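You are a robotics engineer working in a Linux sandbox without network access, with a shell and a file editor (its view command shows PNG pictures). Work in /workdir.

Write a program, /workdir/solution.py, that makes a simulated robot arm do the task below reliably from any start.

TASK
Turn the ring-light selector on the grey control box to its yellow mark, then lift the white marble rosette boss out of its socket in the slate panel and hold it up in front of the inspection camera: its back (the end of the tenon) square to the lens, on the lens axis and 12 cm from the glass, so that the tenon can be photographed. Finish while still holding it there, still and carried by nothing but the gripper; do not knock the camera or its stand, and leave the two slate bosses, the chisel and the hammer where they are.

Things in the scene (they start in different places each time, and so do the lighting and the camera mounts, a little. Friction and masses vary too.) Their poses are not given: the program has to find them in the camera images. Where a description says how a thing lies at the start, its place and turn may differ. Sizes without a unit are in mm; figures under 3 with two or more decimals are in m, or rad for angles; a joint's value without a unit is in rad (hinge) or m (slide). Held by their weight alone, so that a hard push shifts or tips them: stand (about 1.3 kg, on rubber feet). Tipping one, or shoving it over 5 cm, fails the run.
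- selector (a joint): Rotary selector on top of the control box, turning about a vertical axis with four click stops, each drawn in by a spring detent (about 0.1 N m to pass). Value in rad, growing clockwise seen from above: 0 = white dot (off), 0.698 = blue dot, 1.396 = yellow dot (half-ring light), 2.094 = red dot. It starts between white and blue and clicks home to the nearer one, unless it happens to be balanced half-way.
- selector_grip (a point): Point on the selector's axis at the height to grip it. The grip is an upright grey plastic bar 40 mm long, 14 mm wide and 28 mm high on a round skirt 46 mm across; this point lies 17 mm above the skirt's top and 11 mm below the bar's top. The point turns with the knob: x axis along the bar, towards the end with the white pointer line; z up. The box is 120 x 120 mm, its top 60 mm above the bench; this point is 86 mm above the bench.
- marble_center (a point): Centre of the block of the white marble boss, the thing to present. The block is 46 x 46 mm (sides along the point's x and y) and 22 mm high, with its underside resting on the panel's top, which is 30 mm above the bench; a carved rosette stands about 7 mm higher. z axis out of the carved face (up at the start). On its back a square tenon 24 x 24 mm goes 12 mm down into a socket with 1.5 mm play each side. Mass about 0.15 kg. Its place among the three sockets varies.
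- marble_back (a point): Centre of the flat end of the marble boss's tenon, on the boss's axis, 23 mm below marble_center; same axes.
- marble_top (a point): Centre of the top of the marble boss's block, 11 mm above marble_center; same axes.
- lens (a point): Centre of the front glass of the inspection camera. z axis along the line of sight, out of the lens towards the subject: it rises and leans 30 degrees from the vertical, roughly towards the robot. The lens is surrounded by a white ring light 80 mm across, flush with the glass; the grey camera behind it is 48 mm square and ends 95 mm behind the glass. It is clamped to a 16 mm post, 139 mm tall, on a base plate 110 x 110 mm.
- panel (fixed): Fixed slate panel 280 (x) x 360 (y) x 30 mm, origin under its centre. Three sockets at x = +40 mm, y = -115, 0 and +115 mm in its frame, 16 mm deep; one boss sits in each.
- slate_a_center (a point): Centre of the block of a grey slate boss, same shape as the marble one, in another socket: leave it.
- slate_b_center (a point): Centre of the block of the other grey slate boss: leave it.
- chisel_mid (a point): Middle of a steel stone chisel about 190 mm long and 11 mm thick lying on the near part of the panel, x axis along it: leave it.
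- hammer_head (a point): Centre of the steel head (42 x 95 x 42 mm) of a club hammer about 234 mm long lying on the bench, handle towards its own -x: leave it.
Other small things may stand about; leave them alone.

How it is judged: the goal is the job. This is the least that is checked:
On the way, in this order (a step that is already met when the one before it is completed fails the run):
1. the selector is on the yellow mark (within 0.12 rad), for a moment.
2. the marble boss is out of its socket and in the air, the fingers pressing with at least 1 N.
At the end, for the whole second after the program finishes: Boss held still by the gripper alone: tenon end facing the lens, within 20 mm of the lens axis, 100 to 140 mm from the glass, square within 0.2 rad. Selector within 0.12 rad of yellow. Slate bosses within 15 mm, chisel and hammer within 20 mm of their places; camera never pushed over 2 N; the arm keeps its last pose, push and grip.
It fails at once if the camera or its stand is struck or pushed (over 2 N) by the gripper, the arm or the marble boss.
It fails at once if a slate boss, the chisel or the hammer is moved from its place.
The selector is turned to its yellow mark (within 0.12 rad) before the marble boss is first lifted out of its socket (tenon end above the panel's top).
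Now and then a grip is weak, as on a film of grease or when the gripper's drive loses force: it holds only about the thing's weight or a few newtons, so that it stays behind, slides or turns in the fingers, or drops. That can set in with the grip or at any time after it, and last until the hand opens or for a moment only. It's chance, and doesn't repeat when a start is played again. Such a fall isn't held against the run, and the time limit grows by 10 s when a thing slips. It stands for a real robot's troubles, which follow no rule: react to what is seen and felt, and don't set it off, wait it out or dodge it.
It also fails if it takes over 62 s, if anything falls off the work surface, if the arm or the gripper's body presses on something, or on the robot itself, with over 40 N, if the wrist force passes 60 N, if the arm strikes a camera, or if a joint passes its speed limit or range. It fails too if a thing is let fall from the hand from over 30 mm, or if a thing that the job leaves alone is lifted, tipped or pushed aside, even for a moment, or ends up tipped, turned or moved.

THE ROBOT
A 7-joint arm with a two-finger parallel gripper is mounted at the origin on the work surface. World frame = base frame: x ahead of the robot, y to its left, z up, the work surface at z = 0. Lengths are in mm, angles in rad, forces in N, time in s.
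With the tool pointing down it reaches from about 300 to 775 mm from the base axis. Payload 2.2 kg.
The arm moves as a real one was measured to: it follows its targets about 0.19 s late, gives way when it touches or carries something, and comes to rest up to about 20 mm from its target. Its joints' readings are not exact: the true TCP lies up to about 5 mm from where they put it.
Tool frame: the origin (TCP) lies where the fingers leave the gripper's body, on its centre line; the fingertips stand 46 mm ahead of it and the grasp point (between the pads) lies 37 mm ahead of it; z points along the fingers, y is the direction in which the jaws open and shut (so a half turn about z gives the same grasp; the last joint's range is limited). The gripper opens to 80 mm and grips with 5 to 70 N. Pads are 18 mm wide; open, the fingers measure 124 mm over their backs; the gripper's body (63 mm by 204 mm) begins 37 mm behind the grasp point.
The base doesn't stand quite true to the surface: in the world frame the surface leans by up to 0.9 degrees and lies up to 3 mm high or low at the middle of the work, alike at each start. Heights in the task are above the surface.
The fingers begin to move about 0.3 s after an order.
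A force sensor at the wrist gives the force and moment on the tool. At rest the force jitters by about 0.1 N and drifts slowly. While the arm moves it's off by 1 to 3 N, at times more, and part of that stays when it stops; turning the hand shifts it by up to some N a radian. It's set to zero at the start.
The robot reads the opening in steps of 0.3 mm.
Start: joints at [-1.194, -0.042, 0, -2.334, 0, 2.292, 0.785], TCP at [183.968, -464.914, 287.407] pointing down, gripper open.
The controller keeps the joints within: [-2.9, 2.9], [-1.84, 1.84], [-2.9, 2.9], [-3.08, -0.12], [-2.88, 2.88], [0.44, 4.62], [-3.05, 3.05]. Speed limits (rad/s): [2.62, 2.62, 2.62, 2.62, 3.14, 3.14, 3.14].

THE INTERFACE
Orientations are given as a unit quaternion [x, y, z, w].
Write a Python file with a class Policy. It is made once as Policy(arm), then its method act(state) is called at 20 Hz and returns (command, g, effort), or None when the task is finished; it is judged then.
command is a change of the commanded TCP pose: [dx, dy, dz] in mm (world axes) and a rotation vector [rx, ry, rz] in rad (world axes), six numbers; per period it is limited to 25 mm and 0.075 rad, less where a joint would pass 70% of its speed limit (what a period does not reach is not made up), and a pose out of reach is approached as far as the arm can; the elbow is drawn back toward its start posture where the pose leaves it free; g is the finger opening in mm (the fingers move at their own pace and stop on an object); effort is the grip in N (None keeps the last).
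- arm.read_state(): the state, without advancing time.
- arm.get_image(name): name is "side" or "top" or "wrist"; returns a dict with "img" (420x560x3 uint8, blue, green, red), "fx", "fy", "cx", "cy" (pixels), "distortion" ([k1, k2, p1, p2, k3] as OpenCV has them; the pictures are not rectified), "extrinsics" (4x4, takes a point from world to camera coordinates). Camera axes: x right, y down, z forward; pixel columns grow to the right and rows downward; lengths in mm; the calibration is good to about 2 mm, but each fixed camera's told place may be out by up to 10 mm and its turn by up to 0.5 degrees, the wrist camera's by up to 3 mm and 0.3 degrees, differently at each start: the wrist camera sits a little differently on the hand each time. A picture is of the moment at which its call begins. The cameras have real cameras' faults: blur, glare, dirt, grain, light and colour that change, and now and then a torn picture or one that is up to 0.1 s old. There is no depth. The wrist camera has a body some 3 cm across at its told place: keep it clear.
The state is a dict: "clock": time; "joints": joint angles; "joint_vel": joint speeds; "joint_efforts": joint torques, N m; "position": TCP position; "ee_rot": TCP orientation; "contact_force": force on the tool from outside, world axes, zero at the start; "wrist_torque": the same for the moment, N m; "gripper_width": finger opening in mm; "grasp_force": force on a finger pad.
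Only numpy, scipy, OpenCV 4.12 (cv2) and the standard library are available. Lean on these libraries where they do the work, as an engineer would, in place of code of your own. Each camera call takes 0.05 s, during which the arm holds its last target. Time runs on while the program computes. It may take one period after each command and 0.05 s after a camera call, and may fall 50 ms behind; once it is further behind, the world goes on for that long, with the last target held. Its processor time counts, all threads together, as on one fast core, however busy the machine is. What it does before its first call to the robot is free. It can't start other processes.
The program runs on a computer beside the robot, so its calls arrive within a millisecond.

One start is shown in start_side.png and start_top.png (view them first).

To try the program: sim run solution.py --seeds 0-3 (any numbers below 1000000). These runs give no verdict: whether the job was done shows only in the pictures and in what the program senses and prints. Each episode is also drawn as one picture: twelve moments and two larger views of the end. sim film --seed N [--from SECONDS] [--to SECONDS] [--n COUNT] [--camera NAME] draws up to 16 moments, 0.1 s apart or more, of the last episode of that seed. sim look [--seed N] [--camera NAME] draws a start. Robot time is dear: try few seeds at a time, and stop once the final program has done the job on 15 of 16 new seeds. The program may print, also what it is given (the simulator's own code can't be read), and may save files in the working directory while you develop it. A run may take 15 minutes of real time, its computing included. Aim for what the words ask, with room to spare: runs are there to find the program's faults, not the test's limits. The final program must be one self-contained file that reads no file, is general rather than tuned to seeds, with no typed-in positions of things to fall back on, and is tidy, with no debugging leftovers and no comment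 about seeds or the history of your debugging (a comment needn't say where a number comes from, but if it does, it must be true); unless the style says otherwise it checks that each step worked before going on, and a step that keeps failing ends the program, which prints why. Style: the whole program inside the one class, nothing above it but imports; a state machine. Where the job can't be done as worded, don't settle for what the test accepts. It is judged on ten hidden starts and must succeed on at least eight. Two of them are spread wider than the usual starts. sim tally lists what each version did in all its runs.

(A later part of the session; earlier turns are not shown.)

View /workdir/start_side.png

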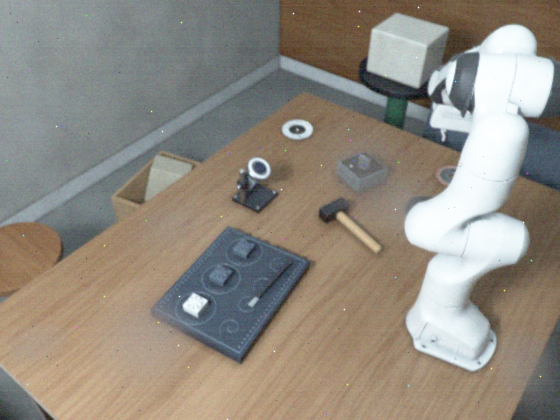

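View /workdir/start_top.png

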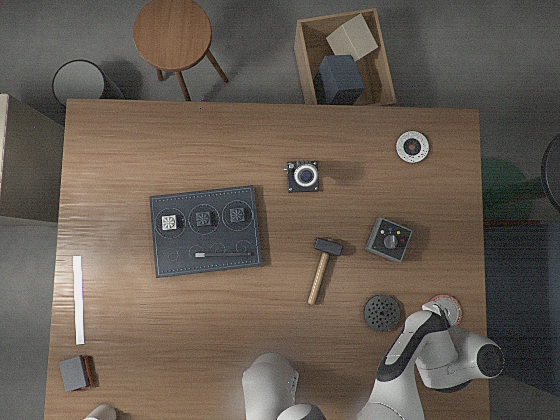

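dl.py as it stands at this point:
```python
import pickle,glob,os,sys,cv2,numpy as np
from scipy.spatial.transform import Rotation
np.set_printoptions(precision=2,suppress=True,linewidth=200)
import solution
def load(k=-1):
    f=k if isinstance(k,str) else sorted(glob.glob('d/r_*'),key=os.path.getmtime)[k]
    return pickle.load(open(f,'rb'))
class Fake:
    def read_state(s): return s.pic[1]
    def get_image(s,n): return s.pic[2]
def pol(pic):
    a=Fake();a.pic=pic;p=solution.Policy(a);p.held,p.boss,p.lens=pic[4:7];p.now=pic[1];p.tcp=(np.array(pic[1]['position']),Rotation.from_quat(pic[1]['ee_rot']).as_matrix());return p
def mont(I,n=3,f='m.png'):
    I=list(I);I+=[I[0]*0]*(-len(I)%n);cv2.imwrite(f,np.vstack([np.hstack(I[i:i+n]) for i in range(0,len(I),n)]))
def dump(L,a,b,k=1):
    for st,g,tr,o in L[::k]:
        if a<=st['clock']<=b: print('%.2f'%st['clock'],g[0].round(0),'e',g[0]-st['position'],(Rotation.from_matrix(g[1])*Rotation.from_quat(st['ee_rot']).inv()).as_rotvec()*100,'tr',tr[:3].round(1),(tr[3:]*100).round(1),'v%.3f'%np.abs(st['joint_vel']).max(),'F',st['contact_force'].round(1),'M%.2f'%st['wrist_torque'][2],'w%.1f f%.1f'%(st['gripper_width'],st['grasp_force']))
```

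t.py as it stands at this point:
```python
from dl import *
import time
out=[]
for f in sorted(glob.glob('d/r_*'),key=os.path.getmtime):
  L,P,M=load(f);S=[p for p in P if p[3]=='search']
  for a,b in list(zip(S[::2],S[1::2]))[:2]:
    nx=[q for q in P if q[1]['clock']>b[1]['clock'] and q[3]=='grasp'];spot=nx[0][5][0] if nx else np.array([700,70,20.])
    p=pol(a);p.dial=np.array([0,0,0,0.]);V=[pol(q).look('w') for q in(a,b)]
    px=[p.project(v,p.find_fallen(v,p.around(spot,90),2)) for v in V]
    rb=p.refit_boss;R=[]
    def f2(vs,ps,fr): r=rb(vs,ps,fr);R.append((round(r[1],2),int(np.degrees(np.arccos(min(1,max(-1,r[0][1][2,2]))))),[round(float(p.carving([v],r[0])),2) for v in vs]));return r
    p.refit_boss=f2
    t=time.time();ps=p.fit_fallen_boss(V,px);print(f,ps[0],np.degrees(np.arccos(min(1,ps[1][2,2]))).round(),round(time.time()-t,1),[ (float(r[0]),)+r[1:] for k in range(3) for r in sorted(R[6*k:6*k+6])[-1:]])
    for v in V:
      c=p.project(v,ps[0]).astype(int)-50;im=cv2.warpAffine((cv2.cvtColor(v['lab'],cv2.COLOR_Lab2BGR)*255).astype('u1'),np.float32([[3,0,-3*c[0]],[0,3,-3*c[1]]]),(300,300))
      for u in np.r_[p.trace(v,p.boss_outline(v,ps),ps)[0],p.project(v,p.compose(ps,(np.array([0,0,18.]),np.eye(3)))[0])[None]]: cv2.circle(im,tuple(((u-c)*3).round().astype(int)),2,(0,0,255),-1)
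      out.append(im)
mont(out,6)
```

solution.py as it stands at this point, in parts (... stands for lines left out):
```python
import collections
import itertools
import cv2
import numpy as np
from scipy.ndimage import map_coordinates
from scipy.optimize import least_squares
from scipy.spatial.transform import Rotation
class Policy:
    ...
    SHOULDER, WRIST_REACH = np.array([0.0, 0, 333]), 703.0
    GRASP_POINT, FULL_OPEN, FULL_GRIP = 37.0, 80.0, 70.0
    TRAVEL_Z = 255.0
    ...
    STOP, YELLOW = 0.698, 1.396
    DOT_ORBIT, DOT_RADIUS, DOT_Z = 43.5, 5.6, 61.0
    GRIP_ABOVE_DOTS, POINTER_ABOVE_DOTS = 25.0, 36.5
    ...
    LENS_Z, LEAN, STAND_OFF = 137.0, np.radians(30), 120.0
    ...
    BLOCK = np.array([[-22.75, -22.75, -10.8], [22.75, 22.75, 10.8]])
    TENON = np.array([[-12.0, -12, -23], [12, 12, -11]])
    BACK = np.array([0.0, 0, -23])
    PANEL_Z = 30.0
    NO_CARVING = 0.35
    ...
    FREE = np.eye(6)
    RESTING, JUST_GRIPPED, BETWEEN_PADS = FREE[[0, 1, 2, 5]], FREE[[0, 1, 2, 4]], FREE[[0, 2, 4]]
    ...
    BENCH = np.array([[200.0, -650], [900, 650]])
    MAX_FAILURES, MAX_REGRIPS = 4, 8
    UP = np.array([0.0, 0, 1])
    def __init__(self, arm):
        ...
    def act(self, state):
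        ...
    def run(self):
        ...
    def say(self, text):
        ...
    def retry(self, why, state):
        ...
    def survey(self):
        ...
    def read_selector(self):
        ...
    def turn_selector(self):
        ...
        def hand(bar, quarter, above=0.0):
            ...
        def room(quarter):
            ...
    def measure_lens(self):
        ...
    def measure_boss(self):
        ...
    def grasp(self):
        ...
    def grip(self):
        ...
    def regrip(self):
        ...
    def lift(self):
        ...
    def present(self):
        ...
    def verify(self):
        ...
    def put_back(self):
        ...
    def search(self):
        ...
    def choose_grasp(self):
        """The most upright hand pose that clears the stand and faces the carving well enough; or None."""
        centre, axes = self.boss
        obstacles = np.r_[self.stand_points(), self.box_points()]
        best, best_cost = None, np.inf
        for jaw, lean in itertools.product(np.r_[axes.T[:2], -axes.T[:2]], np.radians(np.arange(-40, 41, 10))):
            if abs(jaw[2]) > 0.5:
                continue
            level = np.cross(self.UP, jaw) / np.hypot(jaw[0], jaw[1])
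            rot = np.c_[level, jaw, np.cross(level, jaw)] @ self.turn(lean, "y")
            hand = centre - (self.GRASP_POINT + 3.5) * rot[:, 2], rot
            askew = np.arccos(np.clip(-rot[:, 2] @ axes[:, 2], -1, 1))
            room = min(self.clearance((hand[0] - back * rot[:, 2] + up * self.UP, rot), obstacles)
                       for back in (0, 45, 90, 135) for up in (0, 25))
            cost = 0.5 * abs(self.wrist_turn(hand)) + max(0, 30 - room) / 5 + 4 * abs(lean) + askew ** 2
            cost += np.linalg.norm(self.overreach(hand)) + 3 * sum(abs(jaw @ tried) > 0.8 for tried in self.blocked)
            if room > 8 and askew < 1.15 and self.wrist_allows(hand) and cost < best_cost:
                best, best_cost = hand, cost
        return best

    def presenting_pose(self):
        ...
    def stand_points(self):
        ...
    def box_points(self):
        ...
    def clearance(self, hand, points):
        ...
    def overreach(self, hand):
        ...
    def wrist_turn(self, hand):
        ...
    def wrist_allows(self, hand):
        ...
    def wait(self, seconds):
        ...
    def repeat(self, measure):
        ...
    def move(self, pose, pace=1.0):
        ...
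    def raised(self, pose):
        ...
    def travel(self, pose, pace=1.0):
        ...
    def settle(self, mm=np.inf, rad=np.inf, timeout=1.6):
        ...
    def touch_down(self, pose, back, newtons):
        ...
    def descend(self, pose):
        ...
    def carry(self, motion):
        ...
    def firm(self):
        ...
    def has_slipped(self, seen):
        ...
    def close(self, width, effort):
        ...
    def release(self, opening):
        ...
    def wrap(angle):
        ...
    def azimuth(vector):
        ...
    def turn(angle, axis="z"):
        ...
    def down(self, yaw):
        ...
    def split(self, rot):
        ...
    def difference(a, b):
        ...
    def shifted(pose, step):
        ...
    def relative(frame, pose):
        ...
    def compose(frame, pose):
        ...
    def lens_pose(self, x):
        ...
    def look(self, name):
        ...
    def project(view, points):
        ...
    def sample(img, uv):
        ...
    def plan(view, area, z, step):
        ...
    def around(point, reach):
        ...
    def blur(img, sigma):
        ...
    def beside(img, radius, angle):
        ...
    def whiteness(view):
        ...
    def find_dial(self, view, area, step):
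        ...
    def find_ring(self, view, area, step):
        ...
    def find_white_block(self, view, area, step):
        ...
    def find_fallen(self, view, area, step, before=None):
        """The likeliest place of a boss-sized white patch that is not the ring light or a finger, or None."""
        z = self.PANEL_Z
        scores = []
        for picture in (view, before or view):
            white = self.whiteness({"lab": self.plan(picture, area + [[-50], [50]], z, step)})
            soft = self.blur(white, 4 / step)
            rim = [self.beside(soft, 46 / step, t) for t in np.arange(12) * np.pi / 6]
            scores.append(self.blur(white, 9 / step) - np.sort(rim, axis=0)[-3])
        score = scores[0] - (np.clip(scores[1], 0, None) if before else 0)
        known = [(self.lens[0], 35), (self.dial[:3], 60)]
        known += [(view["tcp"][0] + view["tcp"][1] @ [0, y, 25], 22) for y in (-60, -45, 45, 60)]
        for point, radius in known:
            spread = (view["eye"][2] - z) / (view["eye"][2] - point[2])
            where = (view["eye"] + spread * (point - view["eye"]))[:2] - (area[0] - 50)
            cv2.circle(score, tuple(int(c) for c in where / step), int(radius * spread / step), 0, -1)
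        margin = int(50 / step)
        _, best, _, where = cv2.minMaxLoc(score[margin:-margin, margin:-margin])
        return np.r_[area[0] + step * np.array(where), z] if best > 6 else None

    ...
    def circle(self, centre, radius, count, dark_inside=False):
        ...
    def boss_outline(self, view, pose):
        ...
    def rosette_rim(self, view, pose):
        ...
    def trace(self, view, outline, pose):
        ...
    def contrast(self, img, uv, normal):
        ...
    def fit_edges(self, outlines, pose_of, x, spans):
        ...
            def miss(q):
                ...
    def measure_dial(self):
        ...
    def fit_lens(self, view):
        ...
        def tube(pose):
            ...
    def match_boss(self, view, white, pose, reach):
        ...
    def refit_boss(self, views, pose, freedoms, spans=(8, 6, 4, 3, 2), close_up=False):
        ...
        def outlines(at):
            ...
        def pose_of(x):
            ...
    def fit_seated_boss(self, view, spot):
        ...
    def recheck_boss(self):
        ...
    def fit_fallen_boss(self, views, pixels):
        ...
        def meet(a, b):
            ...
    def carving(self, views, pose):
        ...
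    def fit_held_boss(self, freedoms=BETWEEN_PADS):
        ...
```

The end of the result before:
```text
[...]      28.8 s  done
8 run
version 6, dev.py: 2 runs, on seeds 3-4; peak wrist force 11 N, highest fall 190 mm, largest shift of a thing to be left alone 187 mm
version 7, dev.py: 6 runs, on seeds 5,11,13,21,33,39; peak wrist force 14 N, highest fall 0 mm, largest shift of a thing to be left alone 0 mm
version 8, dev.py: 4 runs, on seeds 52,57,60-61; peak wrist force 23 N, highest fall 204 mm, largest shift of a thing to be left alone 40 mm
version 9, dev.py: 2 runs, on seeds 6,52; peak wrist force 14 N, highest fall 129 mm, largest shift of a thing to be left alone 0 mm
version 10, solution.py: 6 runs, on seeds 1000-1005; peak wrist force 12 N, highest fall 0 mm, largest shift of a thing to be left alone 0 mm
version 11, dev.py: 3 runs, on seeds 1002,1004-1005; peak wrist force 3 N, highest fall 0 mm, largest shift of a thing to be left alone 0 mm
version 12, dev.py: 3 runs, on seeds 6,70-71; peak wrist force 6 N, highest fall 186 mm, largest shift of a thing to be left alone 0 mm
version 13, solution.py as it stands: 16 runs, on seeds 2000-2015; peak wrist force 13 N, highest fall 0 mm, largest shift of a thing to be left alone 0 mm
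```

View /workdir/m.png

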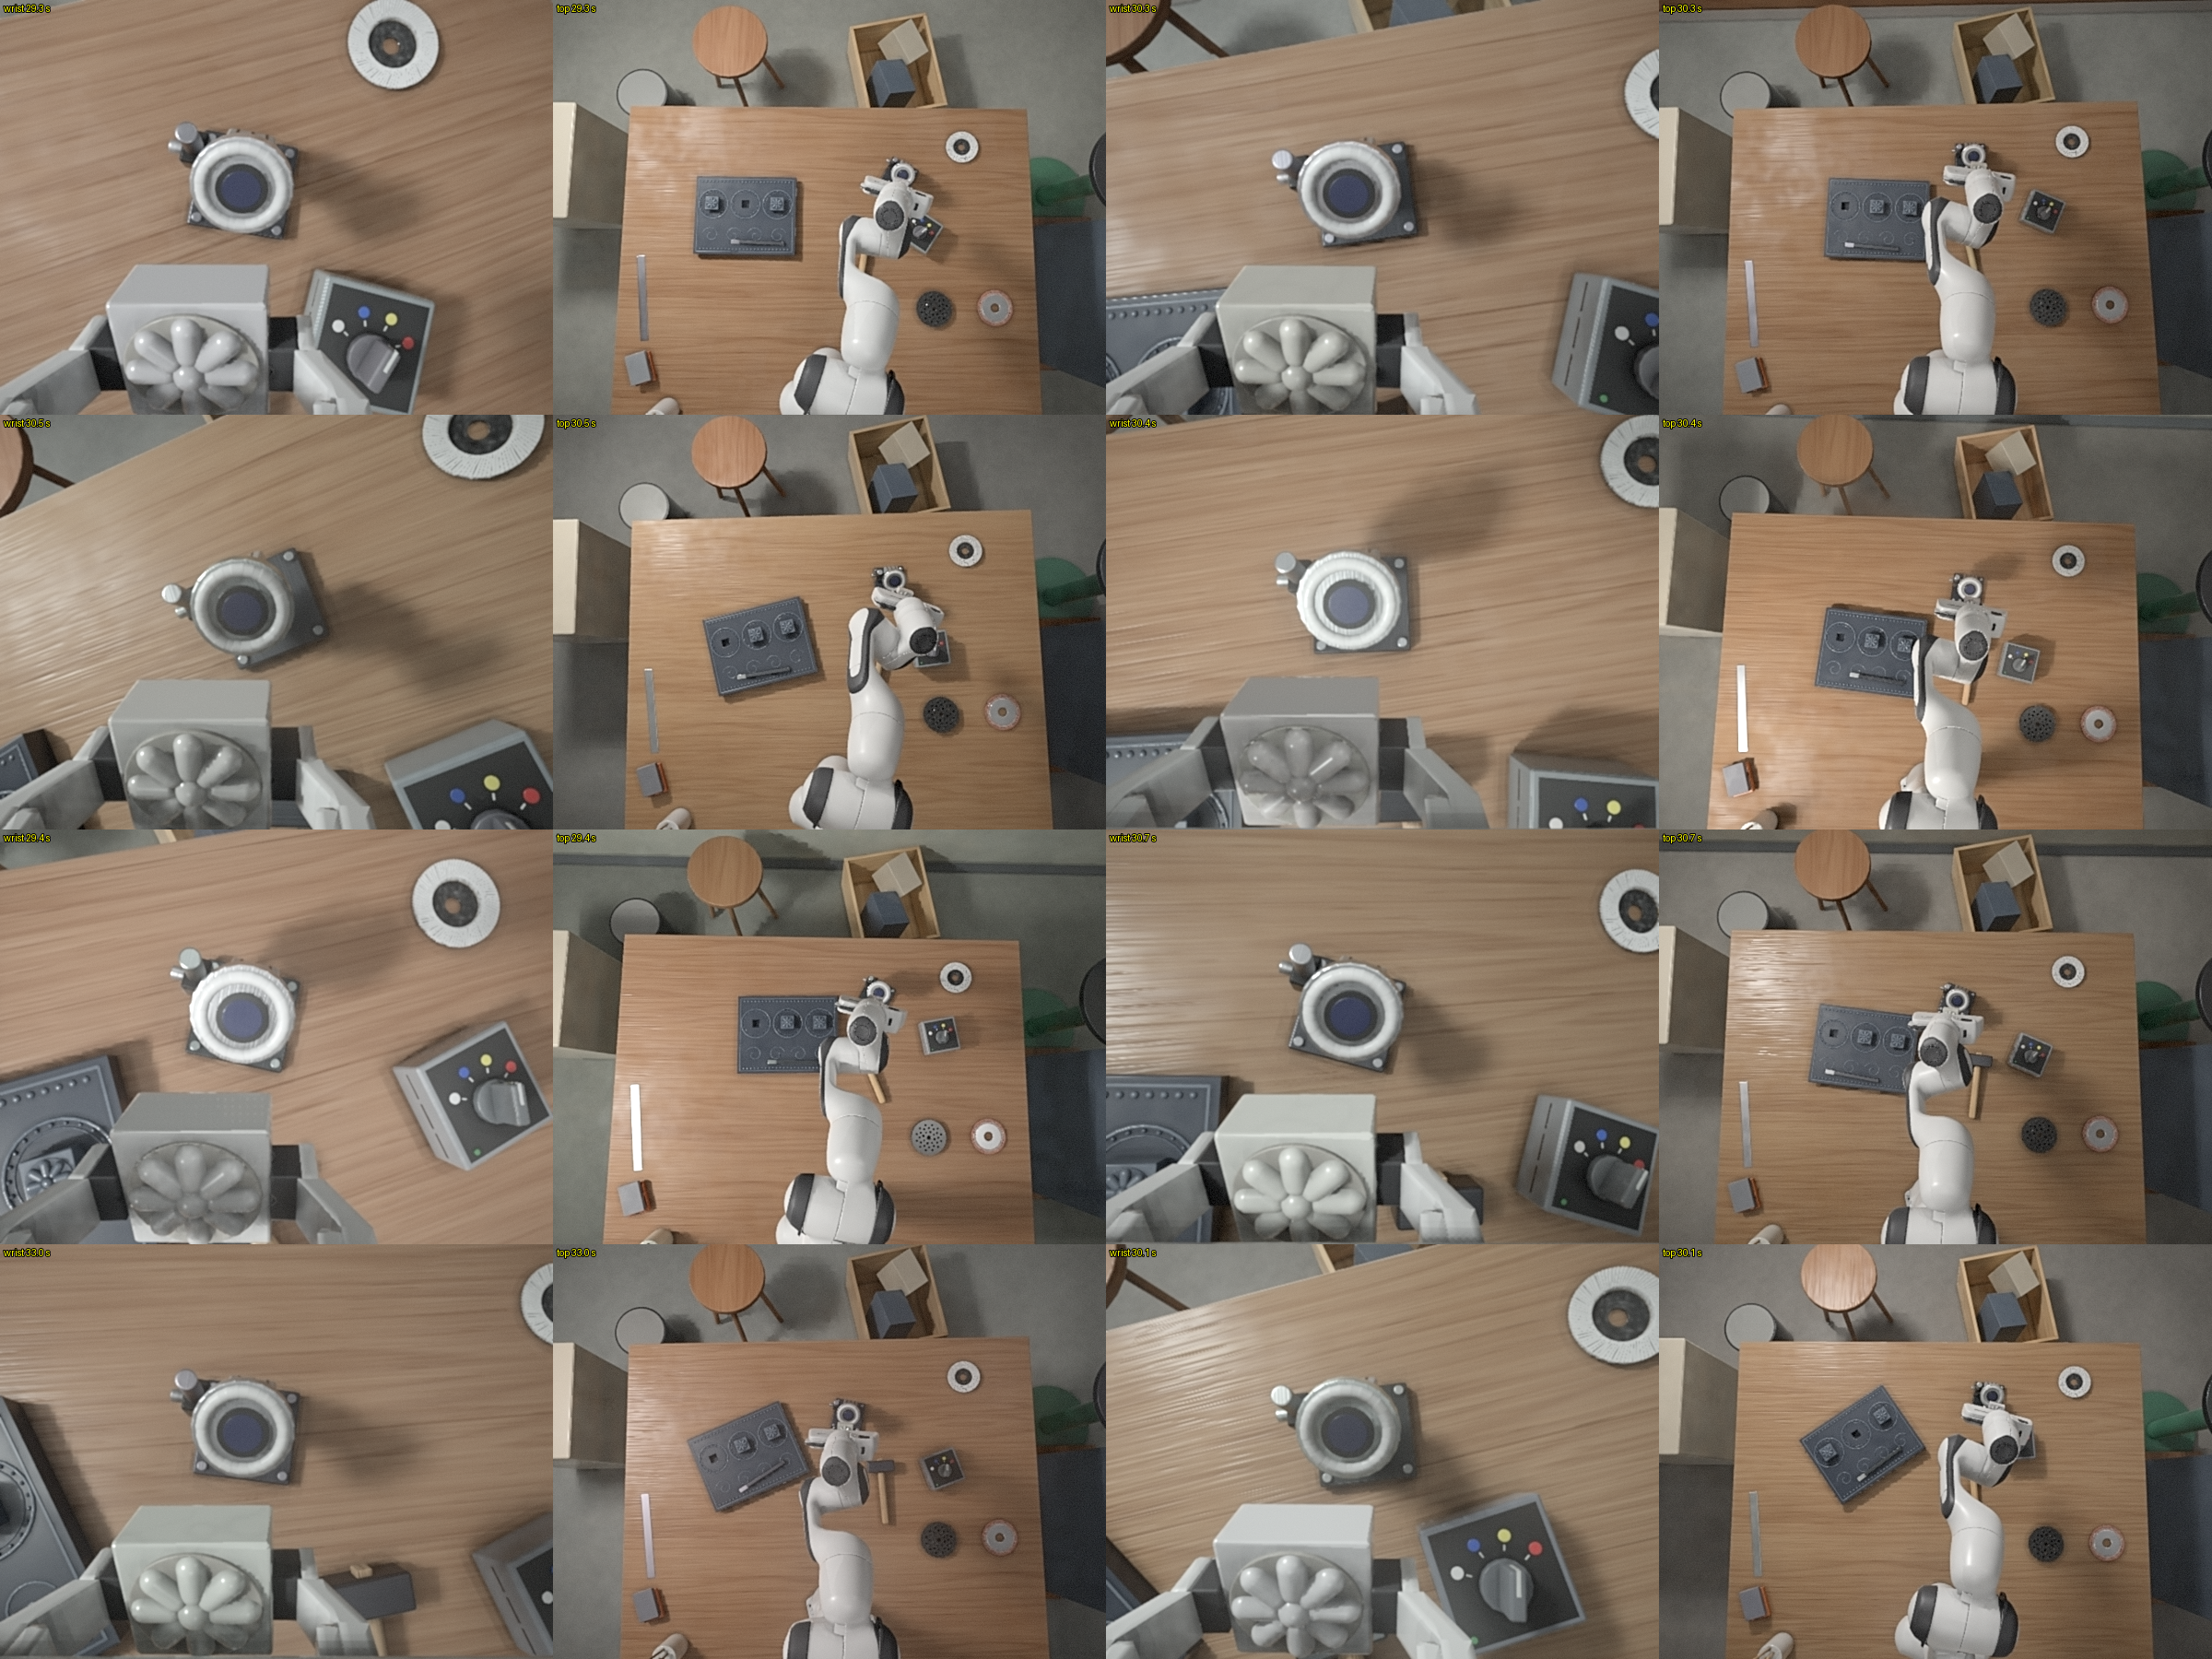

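```bash
cd /workdir; sim tally | head -6; sim film --seed 3 --from 13 --to 62 --n 12 --camera top; sim film --seed 61 --from 14 --to 58 --n 12 --camera top;  python3 -c "
import cv2,numpy as np,glob,os
F=sorted(glob.glob('pics/part*'),key=os.path.getmtime)[-2:];cv2.imwrite('m.png',np.vstack([cv2.imread(f) for f in F]))"; grep -n -i -E "seed|debug|open\(|pickle" solution.py; head -10 solution.py
```

View /workdir/m.png

```text
versions 1-1: 1 runs
version 2, probe1.py: 1 runs, on seeds 0; peak wrist force 3 N, highest fall 0 mm, largest shift of a thing to be left alone 0 mm
version 3, dev.py: 1 runs, on seeds 1; peak wrist force 9 N, highest fall 0 mm, largest shift of a thing to be left alone 0 mm
version 4, dev.py: 2 runs, on seeds 1-2; peak wrist force 16 N, highest fall 2 mm, largest shift of a thing to be left alone 0 mm
version 5, dev.py: 2 runs, on seeds 26-27; peak wrist force 16 N, highest fall 0 mm, largest shift of a thing to be left alone 0 mm
version 6, dev.py: 2 runs, on seeds 3-4; peak wrist force 11 N, highest fall 190 mm, largest shift of a thing to be left alone 187 mm
picture: /workdir/pics/part_3_3.png
picture: /workdir/pics/part_4_61.png
import collections
import itertools

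import cv2
import numpy as np
from scipy.ndimage import map_coordinates
from scipy.optimize import least_squares
from scipy.spatial.transform import Rotation
```

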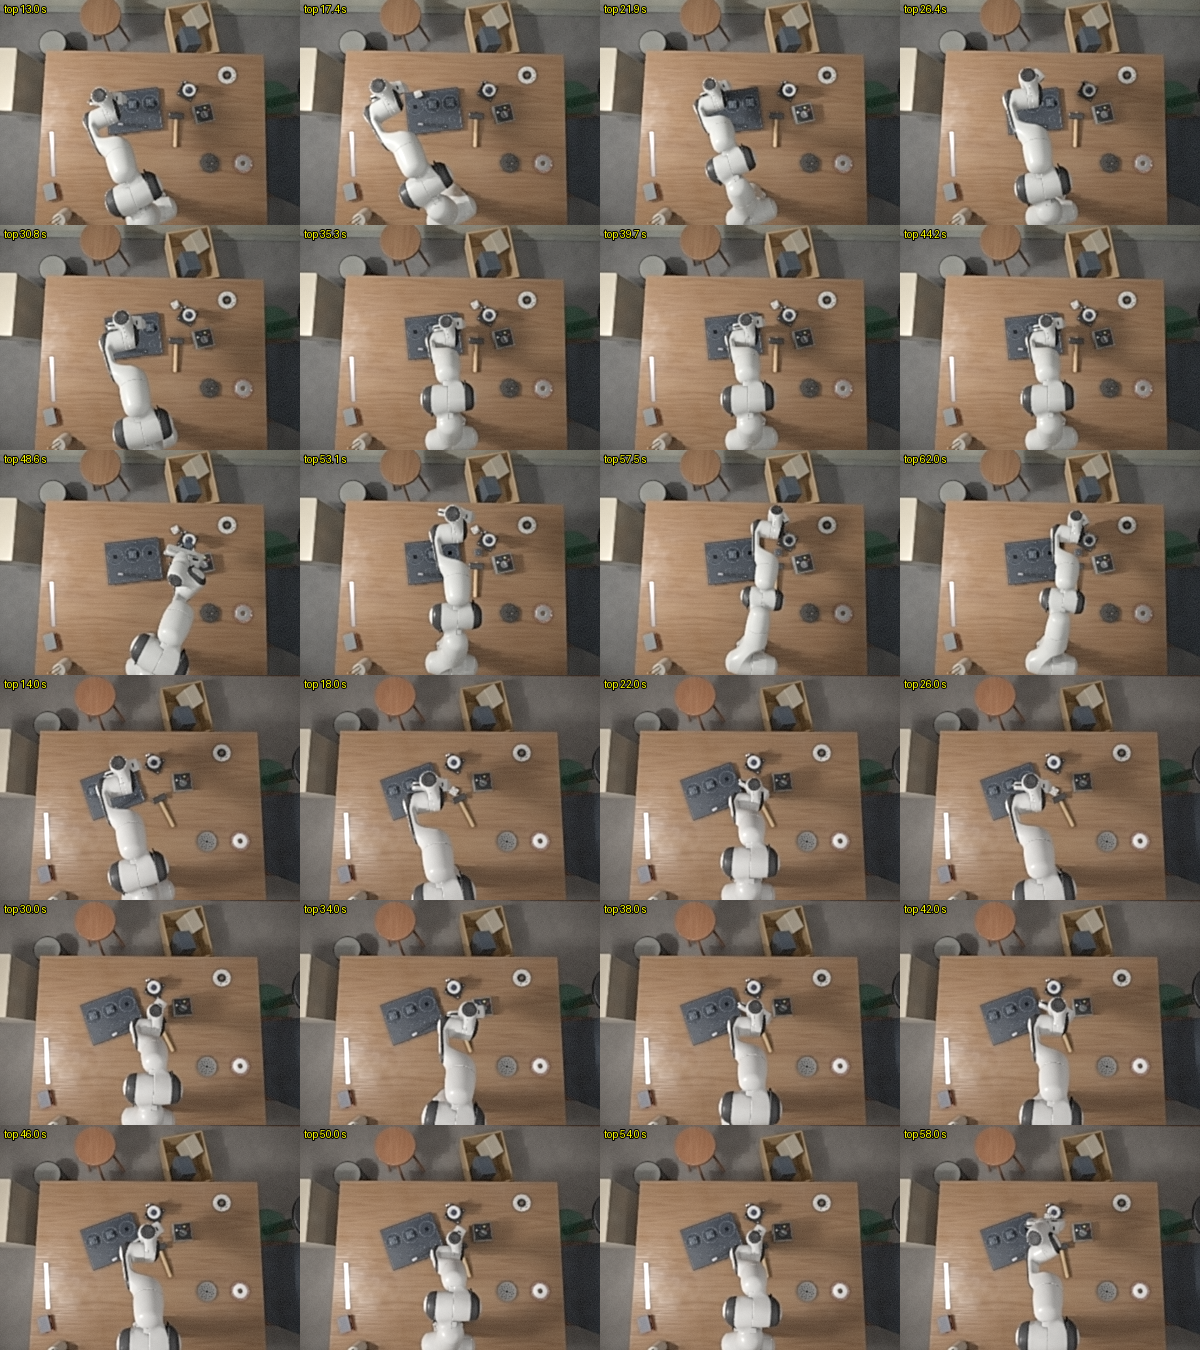

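```bash
cd /workdir; ls pics | grep -E "_(52|57|60|61).png"; cat > t.py <<'E'
from dl import *
mm=cv2.minMaxLoc
def score(p,v,area,step=2,b=None):
    o=[]
    def f(x): r=mm(x);o.append(r[1]);return r
    cv2.minMaxLoc=f;s=p.find_fallen(v,area,step,b);cv2.minMaxLoc=mm;return round(o[0]),s
A=[];B=[]
for f in sorted(glob.glob('d/r_*'),key=os.path.getmtime):
  L,P,M=load(f);G=[q for q in P if q[3]=='grasp']
  if not G: continue
  seat=G[0][5]
  for pic in P:
    if pic[0]=='wrist' and pic[3] in('search','measure_boss'):
      p=pol(pic);p.dial=np.zeros(4);v=p.look('w')
      if pic[3]=='search': s=score(p,v,p.around(pic[1]['position'],200));A.append((f[4:],s[0],None if s[1] is None else s[1][:2].astype(int).tolist()))
      for d in (-230,-115,115,230):
        for ax in (0,1):
          x=seat[0]+d*seat[1][:,ax];u=p.project(v,x)
          if 30<u[0]<530 and 30<u[1]<310: B.append((score(p,v,p.around(x,20))[0],f[4:],pic[3]))
for a in A: print(a)
print(sorted(B)[::-1][:12],len(B))
out=[]
for s in (52,57,60,61):
    f=sorted(glob.glob(f'pics/film_*_{s}.png'),key=os.path.getmtime)[0]
    out+=[cv2.resize(cv2.imread(f'looks/top_{s}.png')[110:310,130:470],None,fx=2,fy=2),cv2.resize(cv2.resize(cv2.imread(f)[675:,600:],(560,420))[110:310,130:470],None,fx=2,fy=2)]
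mont(out,2)
E
python3 t.py
```

View /workdir/m.png

```text
film_19_52.png
film_19_57.png
film_19_60.png
film_19_61.png
film_21_52.png
part_4_61.png
('689_-218_22413.pkl', 42, [623, -228])
('689_-218_22413.pkl', 43, [622, -232])
('689_-218_22413.pkl', 52, [584, -205])
('689_-218_22413.pkl', 59, [586, -201])
('689_-218_22413.pkl', 52, [585, -205])
('689_-218_22413.pkl', 59, [586, -204])
('745_-126_22859.pkl', 52, [703, 46])
('745_-126_22859.pkl', 60, [697, 48])
('735_-85_22871.pkl', 55, [664, -39])
('735_-85_22871.pkl', 58, [665, -47])
('697_-31_22896.pkl', 56, [532, -23])
('697_-31_22896.pkl', 56, [524, -35])
('697_-31_22896.pkl', 55, [528, -26])
('697_-31_22896.pkl', 56, [524, -35])
('697_-31_22896.pkl', 52, [531, -31])
('697_-31_22896.pkl', 56, [525, -37])
('697_-31_22896.pkl', 51, [532, -28])
('697_-31_22896.pkl', 54, [527, -37])
('700_-49_22906.pkl', 27, [662, 235])
('700_-49_22906.pkl', 50, [663, 204])
('719_-195_23069.pkl', 21, [556, 190])
('719_-195_23069.pkl', 54, [673, 209])
('719_-195_23069.pkl', 47, [657, 225])
('719_-195_23069.pkl', 60, [662, 199])
('700_-48_23070.pkl', 26, [675, -56])
('700_-48_23070.pkl', 57, [644, 234])
('700_-48_23070.pkl', 52, [627, 264])
('700_-48_23070.pkl', 52, [640, 242])
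('691_-281_23363.pkl', 59, [753, -108])
('691_-281_23363.pkl', 51, [750, -108])
('691_-281_23363.pkl', 59, [743, -108])
('719_-195_23365.pkl', 21, [552, 170])
('719_-195_23365.pkl', 7, [543, 309])
('719_-195_23365.pkl', 39, [549, -238])
('719_-195_23365.pkl', 40, [548, -230])
('719_-195_23365.pkl', 47, [546, -231])
('641_-253_23381.pkl', 48, [551, -225])
('641_-253_23381.pkl', 50, [703, -282])
('641_-253_23381.pkl', 49, [550, -226])
[(23, '650_-296_22330.pkl', 'measure_boss'), (22, '697_-31_22896.pkl', 'search'), (21, '719_-195_23365.pkl', 'search'), (20, '650_-86_22537.pkl', 'measure_boss'), (19, '719_-195_23069.pkl', 'search'), (19, '674_-215_22063.pkl', 'measure_boss'), (18, '677_-83_22534.pkl', 'measure_boss'), (18, '641_-253_23381.pkl', 'measure_boss'), (16, '700_-48_23070.pkl', 'search'), (16, '695_-68_22536.pkl', 'measure_boss'), (15, '745_-126_22859.pkl', 'search'), (15, '650_-86_22537.pkl', 'measure_boss')] 150
```

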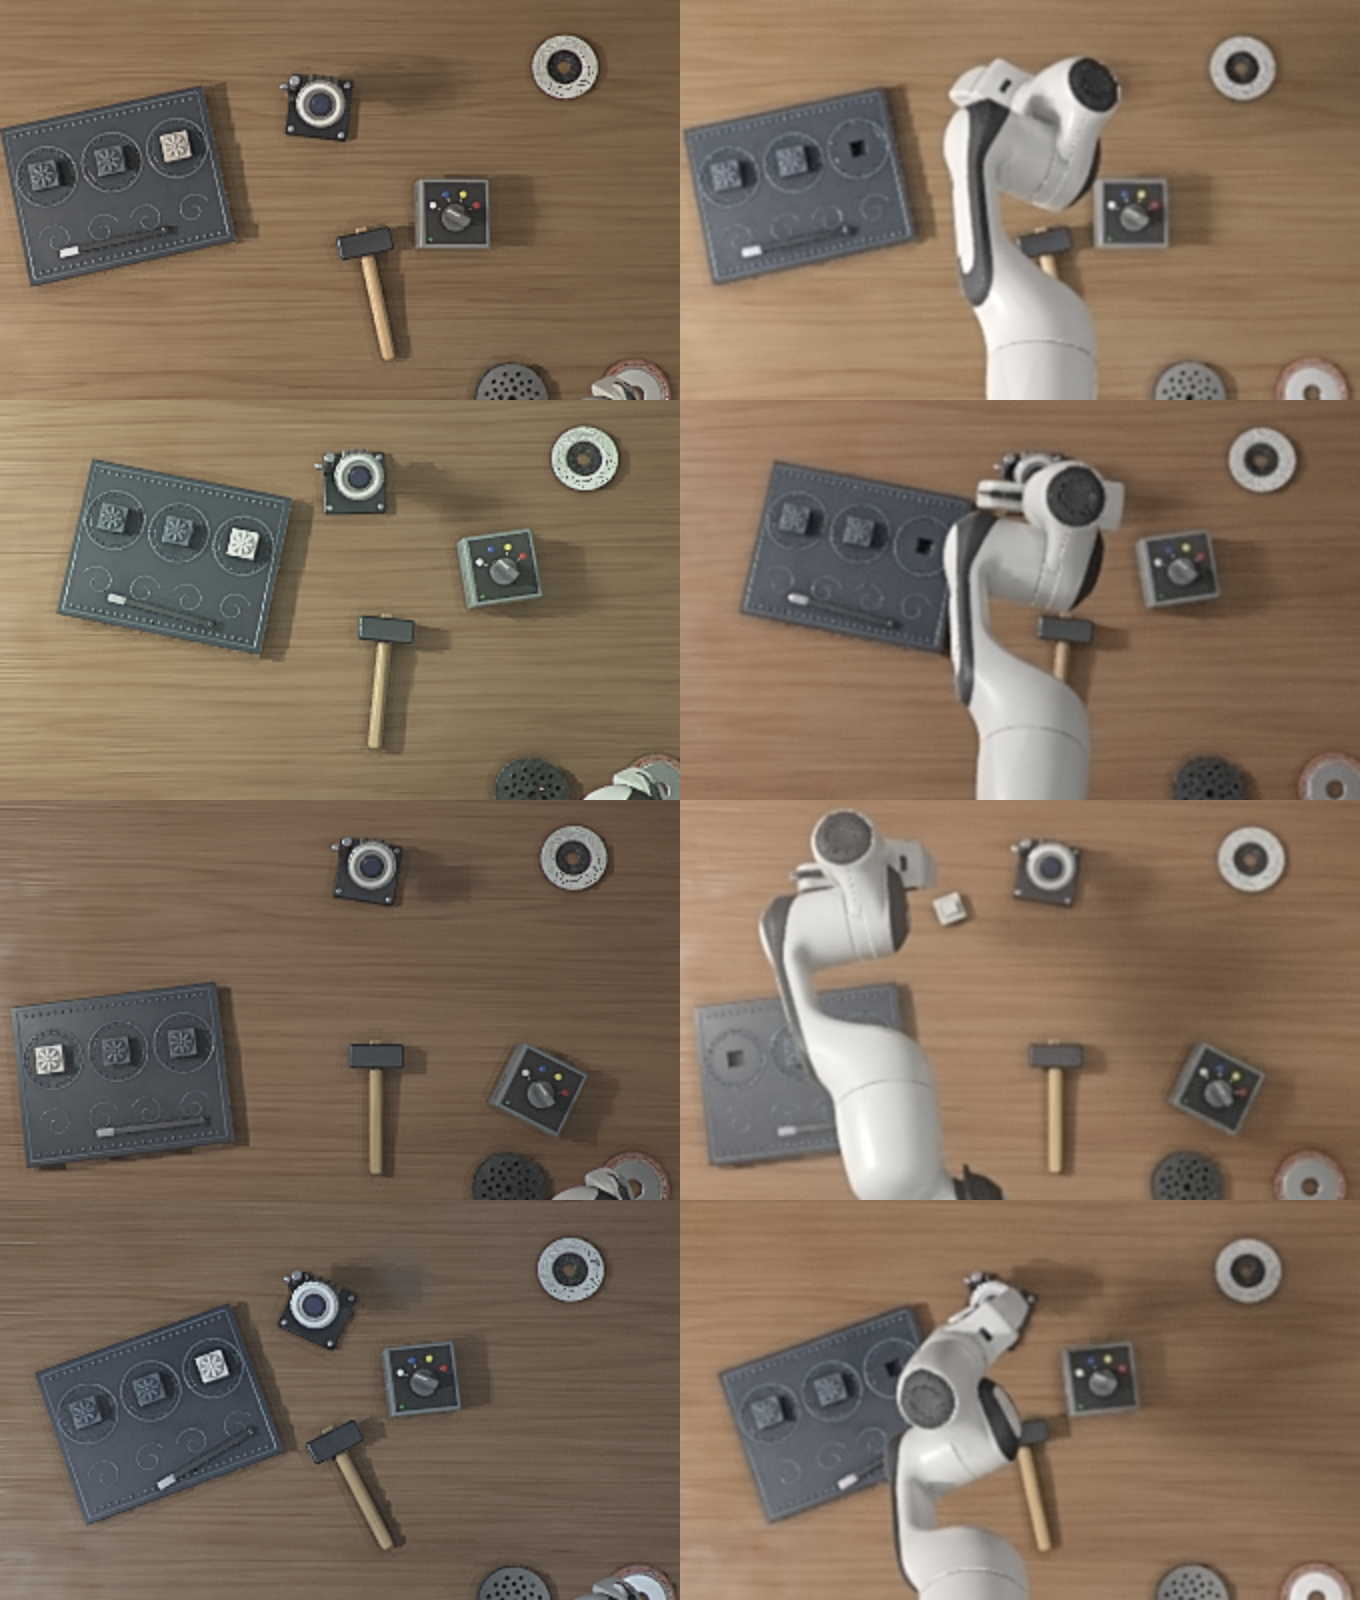

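```bash
cd /workdir; python3 - <<'E'
s=open('solution.py').read()
def rep(a,b):
    global s
    assert a in s,a
    s=s.replace(a,b)
rep("        return np.r_[area[0] + step * np.array(where), z] if best > 6 else None",
"""        # A slate boss in bright light is a pale patch too, unless the picture from before cancels it.
        return np.r_[area[0] + step * np.array(where), z] if best > (10 if before else 30) else None""")
rep("            if abs(jaw[2]) > 0.5:","            if abs(jaw[2]) > 0.5 or any(abs(jaw @ tried) > 0.8 for tried in self.blocked):")
rep(" + 3 * sum(abs(jaw @ tried) > 0.8 for tried in self.blocked)","")
open('solution.py','w').write(s)
E
cat solution.py devtail.py > dev.py; sed 's/DELAYS=\[.*\]/DELAYS=[1.2]/' droptail.py >> dev.py; sim run dev.py --seeds 3,61 | grep -v -E "s  (survey|read_selector|turn_selector|measure_lens|measure_boss|grip|lift|verify)$|printed|drawn"; sim tally | tail -1
```

```text
seed 3: ran (36.63 s, 1.88 s of it while the program computed)
  peaks (forces smoothed over 0.04 s; joint_speed as a share of its limit): {'wrist_N': 2.82, 'joint_speed': 0.4}
      7.0 s  grasp
     11.3 s  no firm grip on the boss
     11.3 s  regrip
     15.7 s  present
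    DROP [580.03  81.72 276.13]
     17.6 s  the boss dropped
     17.6 s  search
     21.8 s  the boss lies tilted by 0 degrees
     21.8 s  grasp
     31.7 s  present
     35.2 s  tenon 121 mm from the glass, 1 mm off its axis, 0.01 rad from square
     35.3 s  done
    saved d/r_662_-220_23678.pkl
    lens recheck (array([-1.18, -0.52,  0.61]), np.float64(0.02)) [-0.09  0.22 -0.19 -1.99 -0.12  2.37  0.89]
seed 61: ran (37.51 s, 3.31 s of it while the program computed)
  peaks (forces smoothed over 0.04 s; joint_speed as a share of its limit): {'wrist_N': 13.69, 'joint_speed': 0.42}
      6.4 s  grasp
     10.8 s  the grip on the boss lost its force
     10.8 s  regrip
     12.5 s  the grip on the boss lost its force
     12.5 s  regrip
     16.9 s  present
    DROP [622.68  10.7  298.36]
     18.9 s  the boss dropped
     18.9 s  search
     22.1 s  the boss lies tilted by 90 degrees
     22.1 s  grasp
     29.0 s  the fingers hit something beside the boss
     29.0 s  search
     34.8 s  the boss lies tilted by 90 degrees
     34.8 s  grasp
     34.8 s  giving up: the boss lies face down or hemmed in, so it cannot be taken fit for presenting
    saved d/r_697_-31_23682.pkl
2 run
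The program as it stands hasn't run.
```

```bash
cd /workdir; for r in 3000-3007 3008-3015; do sim run solution.py --seeds $r | grep -v -E "s  (survey|read_selector|turn_selector|measure_lens|measure_boss|grasp|grip|regrip|lift|present|verify)$|printed|drawn"; done; python3 -c "
from dl import *
mont([cv2.resize(cv2.imread(glob.glob(f'pics/film_*_{s}.png')[0])[675:],None,fx=.55,fy=.55,interpolation=cv2.INTER_AREA) for s in range(3000,3016)],3)"; sim tally | tail -3
```

View /workdir/m.png

```text
seed 3000: ran (27.37 s, 0.37 s of it while the program computed)
  peaks (forces smoothed over 0.04 s; joint_speed as a share of its limit): {'wrist_N': 8.26, 'joint_speed': 0.28}
      3.4 s  selector at 0.69 rad
     10.8 s  selector at 1.40 rad
     26.0 s  tenon 122 mm from the glass, 1 mm off its axis, 0.00 rad from square
     26.1 s  done
seed 3001: ran (38.81 s, 0.81 s of it while the program computed)
  peaks (forces smoothed over 0.04 s; joint_speed as a share of its limit): {'wrist_N': 11.74, 'joint_speed': 0.34}
      3.8 s  selector at 0.00 rad
     13.2 s  selector at 1.40 rad
     23.6 s  the grip on the boss lost its force
     28.7 s  the grip on the boss lost its force
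     37.3 s  tenon 119 mm from the glass, 1 mm off its axis, 0.00 rad from square
     37.5 s  done
seed 3002: ran (31.66 s, 0.46 s of it while the program computed)
  peaks (forces smoothed over 0.04 s; joint_speed as a share of its limit): {'wrist_N': 11.89, 'joint_speed': 0.41}
      3.3 s  selector at 0.70 rad
     11.0 s  selector at 1.38 rad
     30.3 s  tenon 119 mm from the glass, 1 mm off its axis, 0.00 rad from square
     30.4 s  done
seed 3003: ran (32.02 s, 0.57 s of it while the program computed)
  peaks (forces smoothed over 0.04 s; joint_speed as a share of its limit): {'wrist_N': 17.34, 'joint_speed': 0.35}
      3.6 s  selector at 0.01 rad
     12.6 s  selector at 1.41 rad
     30.6 s  tenon 122 mm from the glass, 2 mm off its axis, 0.01 rad from square
     30.7 s  done
seed 3004: ran (29.8 s, 0.3 s of it while the program computed)
  peaks (forces smoothed over 0.04 s; joint_speed as a share of its limit): {'wrist_N': 10.83, 'joint_speed': 0.36}
      3.6 s  selector at 0.70 rad
     11.4 s  selector at 1.39 rad
     28.4 s  tenon 120 mm from the glass, 1 mm off its axis, 0.01 rad from square
     28.5 s  done
seed 3005: ran (27.27 s, 0.28 s of it while the program computed)
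  peaks (forces smoothed over 0.04 s; joint_speed as a share of its limit): {'wrist_N': 9.85, 'joint_speed': 0.42}
      3.4 s  selector at 0.69 rad
     10.2 s  selector at 1.39 rad
     25.9 s  tenon 121 mm from the glass, 1 mm off its axis, 0.00 rad from square
     26.0 s  done
seed 3006: ran (31.32 s, 0.47 s of it while the program computed)
  peaks (forces smoothed over 0.04 s; joint_speed as a share of its limit): {'wrist_N': 8.08, 'joint_speed': 0.34}
      3.0 s  selector at 0.02 rad
     11.7 s  selector at 1.39 rad
     29.9 s  tenon 120 mm from the glass, 1 mm off its axis, 0.00 rad from square
     30.0 s  done
seed 3007: ran (31.92 s, 0.53 s of it while the program computed)
  peaks (forces smoothed over 0.04 s; joint_speed as a share of its limit): {'wrist_N': 5.12, 'joint_speed': 0.37}
      3.7 s  selector at 0.01 rad
     12.5 s  selector at 1.40 rad
     30.5 s  tenon 119 mm from the glass, 1 mm off its axis, 0.01 rad from square
     30.6 s  done
8 run
seed 3008: ran (30.5 s, 0.3 s of it while the program computed)
  peaks (forces smoothed over 0.04 s; joint_speed as a share of its limit): {'wrist_N': 11.85, 'joint_speed': 0.41}
      3.1 s  selector at 0.70 rad
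      9.8 s  selector at 1.39 rad
     29.1 s  tenon 119 mm from the glass, 1 mm off its axis, 0.01 rad from square
     29.2 s  done
seed 3009: ran (31.45 s, 0.45 s of it while the program computed)
  peaks (forces smoothed over 0.04 s; joint_speed as a share of its limit): {'wrist_N': 7.97, 'joint_speed': 0.33}
      3.3 s  selector at 0.01 rad
     13.2 s  selector at 1.39 rad
     30.1 s  tenon 122 mm from the glass, 0 mm off its axis, 0.01 rad from square
     30.1 s  done
seed 3010: ran (30.87 s, 0.52 s of it while the program computed)
  peaks (forces smoothed over 0.04 s; joint_speed as a share of its limit): {'wrist_N': 9.79, 'joint_speed': 0.36}
      3.3 s  selector at 0.01 rad
     12.8 s  selector at 1.39 rad
     29.4 s  tenon 120 mm from the glass, 1 mm off its axis, 0.00 rad from square
     29.6 s  done
seed 3011: ran (28.77 s, 0.47 s of it while the program computed)
  peaks (forces smoothed over 0.04 s; joint_speed as a share of its limit): {'wrist_N': 3.97, 'joint_speed': 0.42}
      3.4 s  selector at 0.70 rad
     10.5 s  selector at 1.39 rad
     27.4 s  tenon 119 mm from the glass, 1 mm off its axis, 0.01 rad from square
     27.5 s  done
seed 3012: ran (29.01 s, 0.36 s of it while the program computed)
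  peaks (forces smoothed over 0.04 s; joint_speed as a share of its limit): {'wrist_N': 6.25, 'joint_speed': 0.36}
      3.4 s  selector at 0.70 rad
     10.7 s  selector at 1.40 rad
     27.6 s  tenon 120 mm from the glass, 1 mm off its axis, 0.01 rad from square
     27.7 s  done
seed 3013: ran (33.22 s, 0.37 s of it while the program computed)
  peaks (forces smoothed over 0.04 s; joint_speed as a share of its limit): {'wrist_N': 11.62, 'joint_speed': 0.37}
      3.1 s  selector at -0.00 rad
     12.3 s  selector at 1.39 rad
     23.0 s  no firm grip on the boss
     31.8 s  tenon 119 mm from the glass, 2 mm off its axis, 0.01 rad from square
     31.9 s  done
seed 3014: ran (31.71 s, 0.56 s of it while the program computed)
  peaks (forces smoothed over 0.04 s; joint_speed as a share of its limit): {'wrist_N': 7.78, 'joint_speed': 0.4}
      3.4 s  selector at 0.01 rad
     13.1 s  selector at 1.40 rad
     30.2 s  tenon 120 mm from the glass, 1 mm off its axis, 0.00 rad from square
     30.4 s  done
seed 3015: ran (30.03 s, 0.28 s of it while the program computed)
  peaks (forces smoothed over 0.04 s; joint_speed as a share of its limit): {'wrist_N': 12.1, 'joint_speed': 0.3}
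      3.4 s  selector at 0.69 rad
     10.9 s  selector at 1.39 rad
     28.6 s  tenon 119 mm from the glass, 1 mm off its axis, 0.00 rad from square
     28.7 s  done
8 run
version 13, solution.py: 16 runs, on seeds 2000-2015; peak wrist force 13 N, highest fall 0 mm, largest shift of a thing to be left alone 0 mm
version 14, dev.py: 2 runs, on seeds 3,61; peak wrist force 14 N, highest fall 175 mm, largest shift of a thing to be left alone 0 mm
version 15, solution.py as it stands: 16 runs, on seeds 3000-3015; peak wrist force 17 N, highest fall 0 mm, largest shift of a thing to be left alone 0 mm
```

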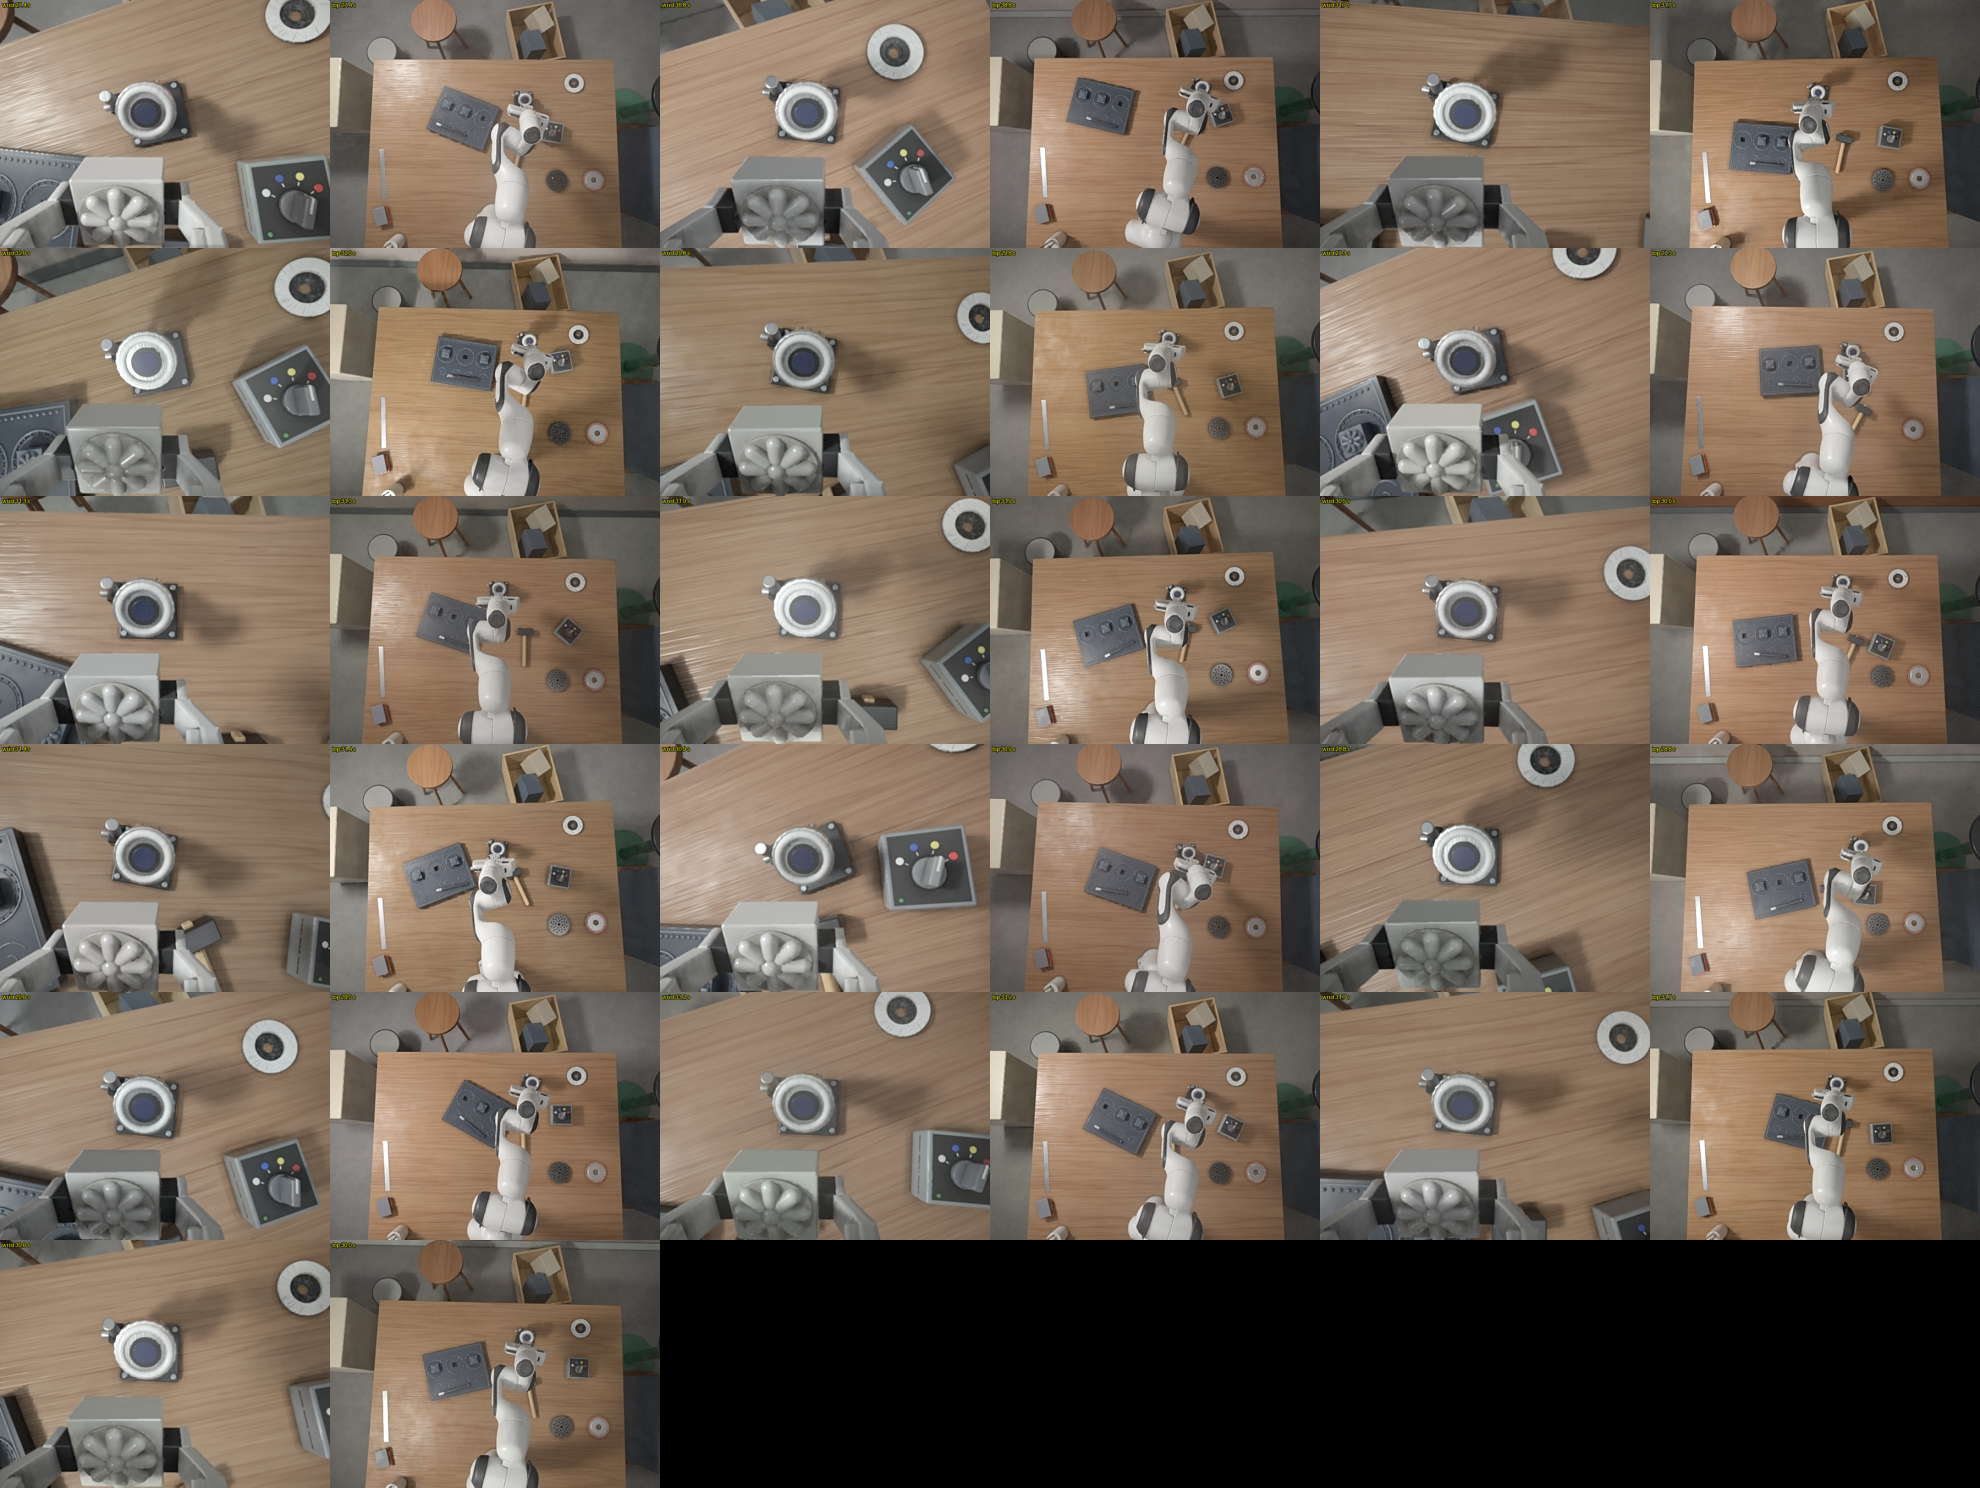

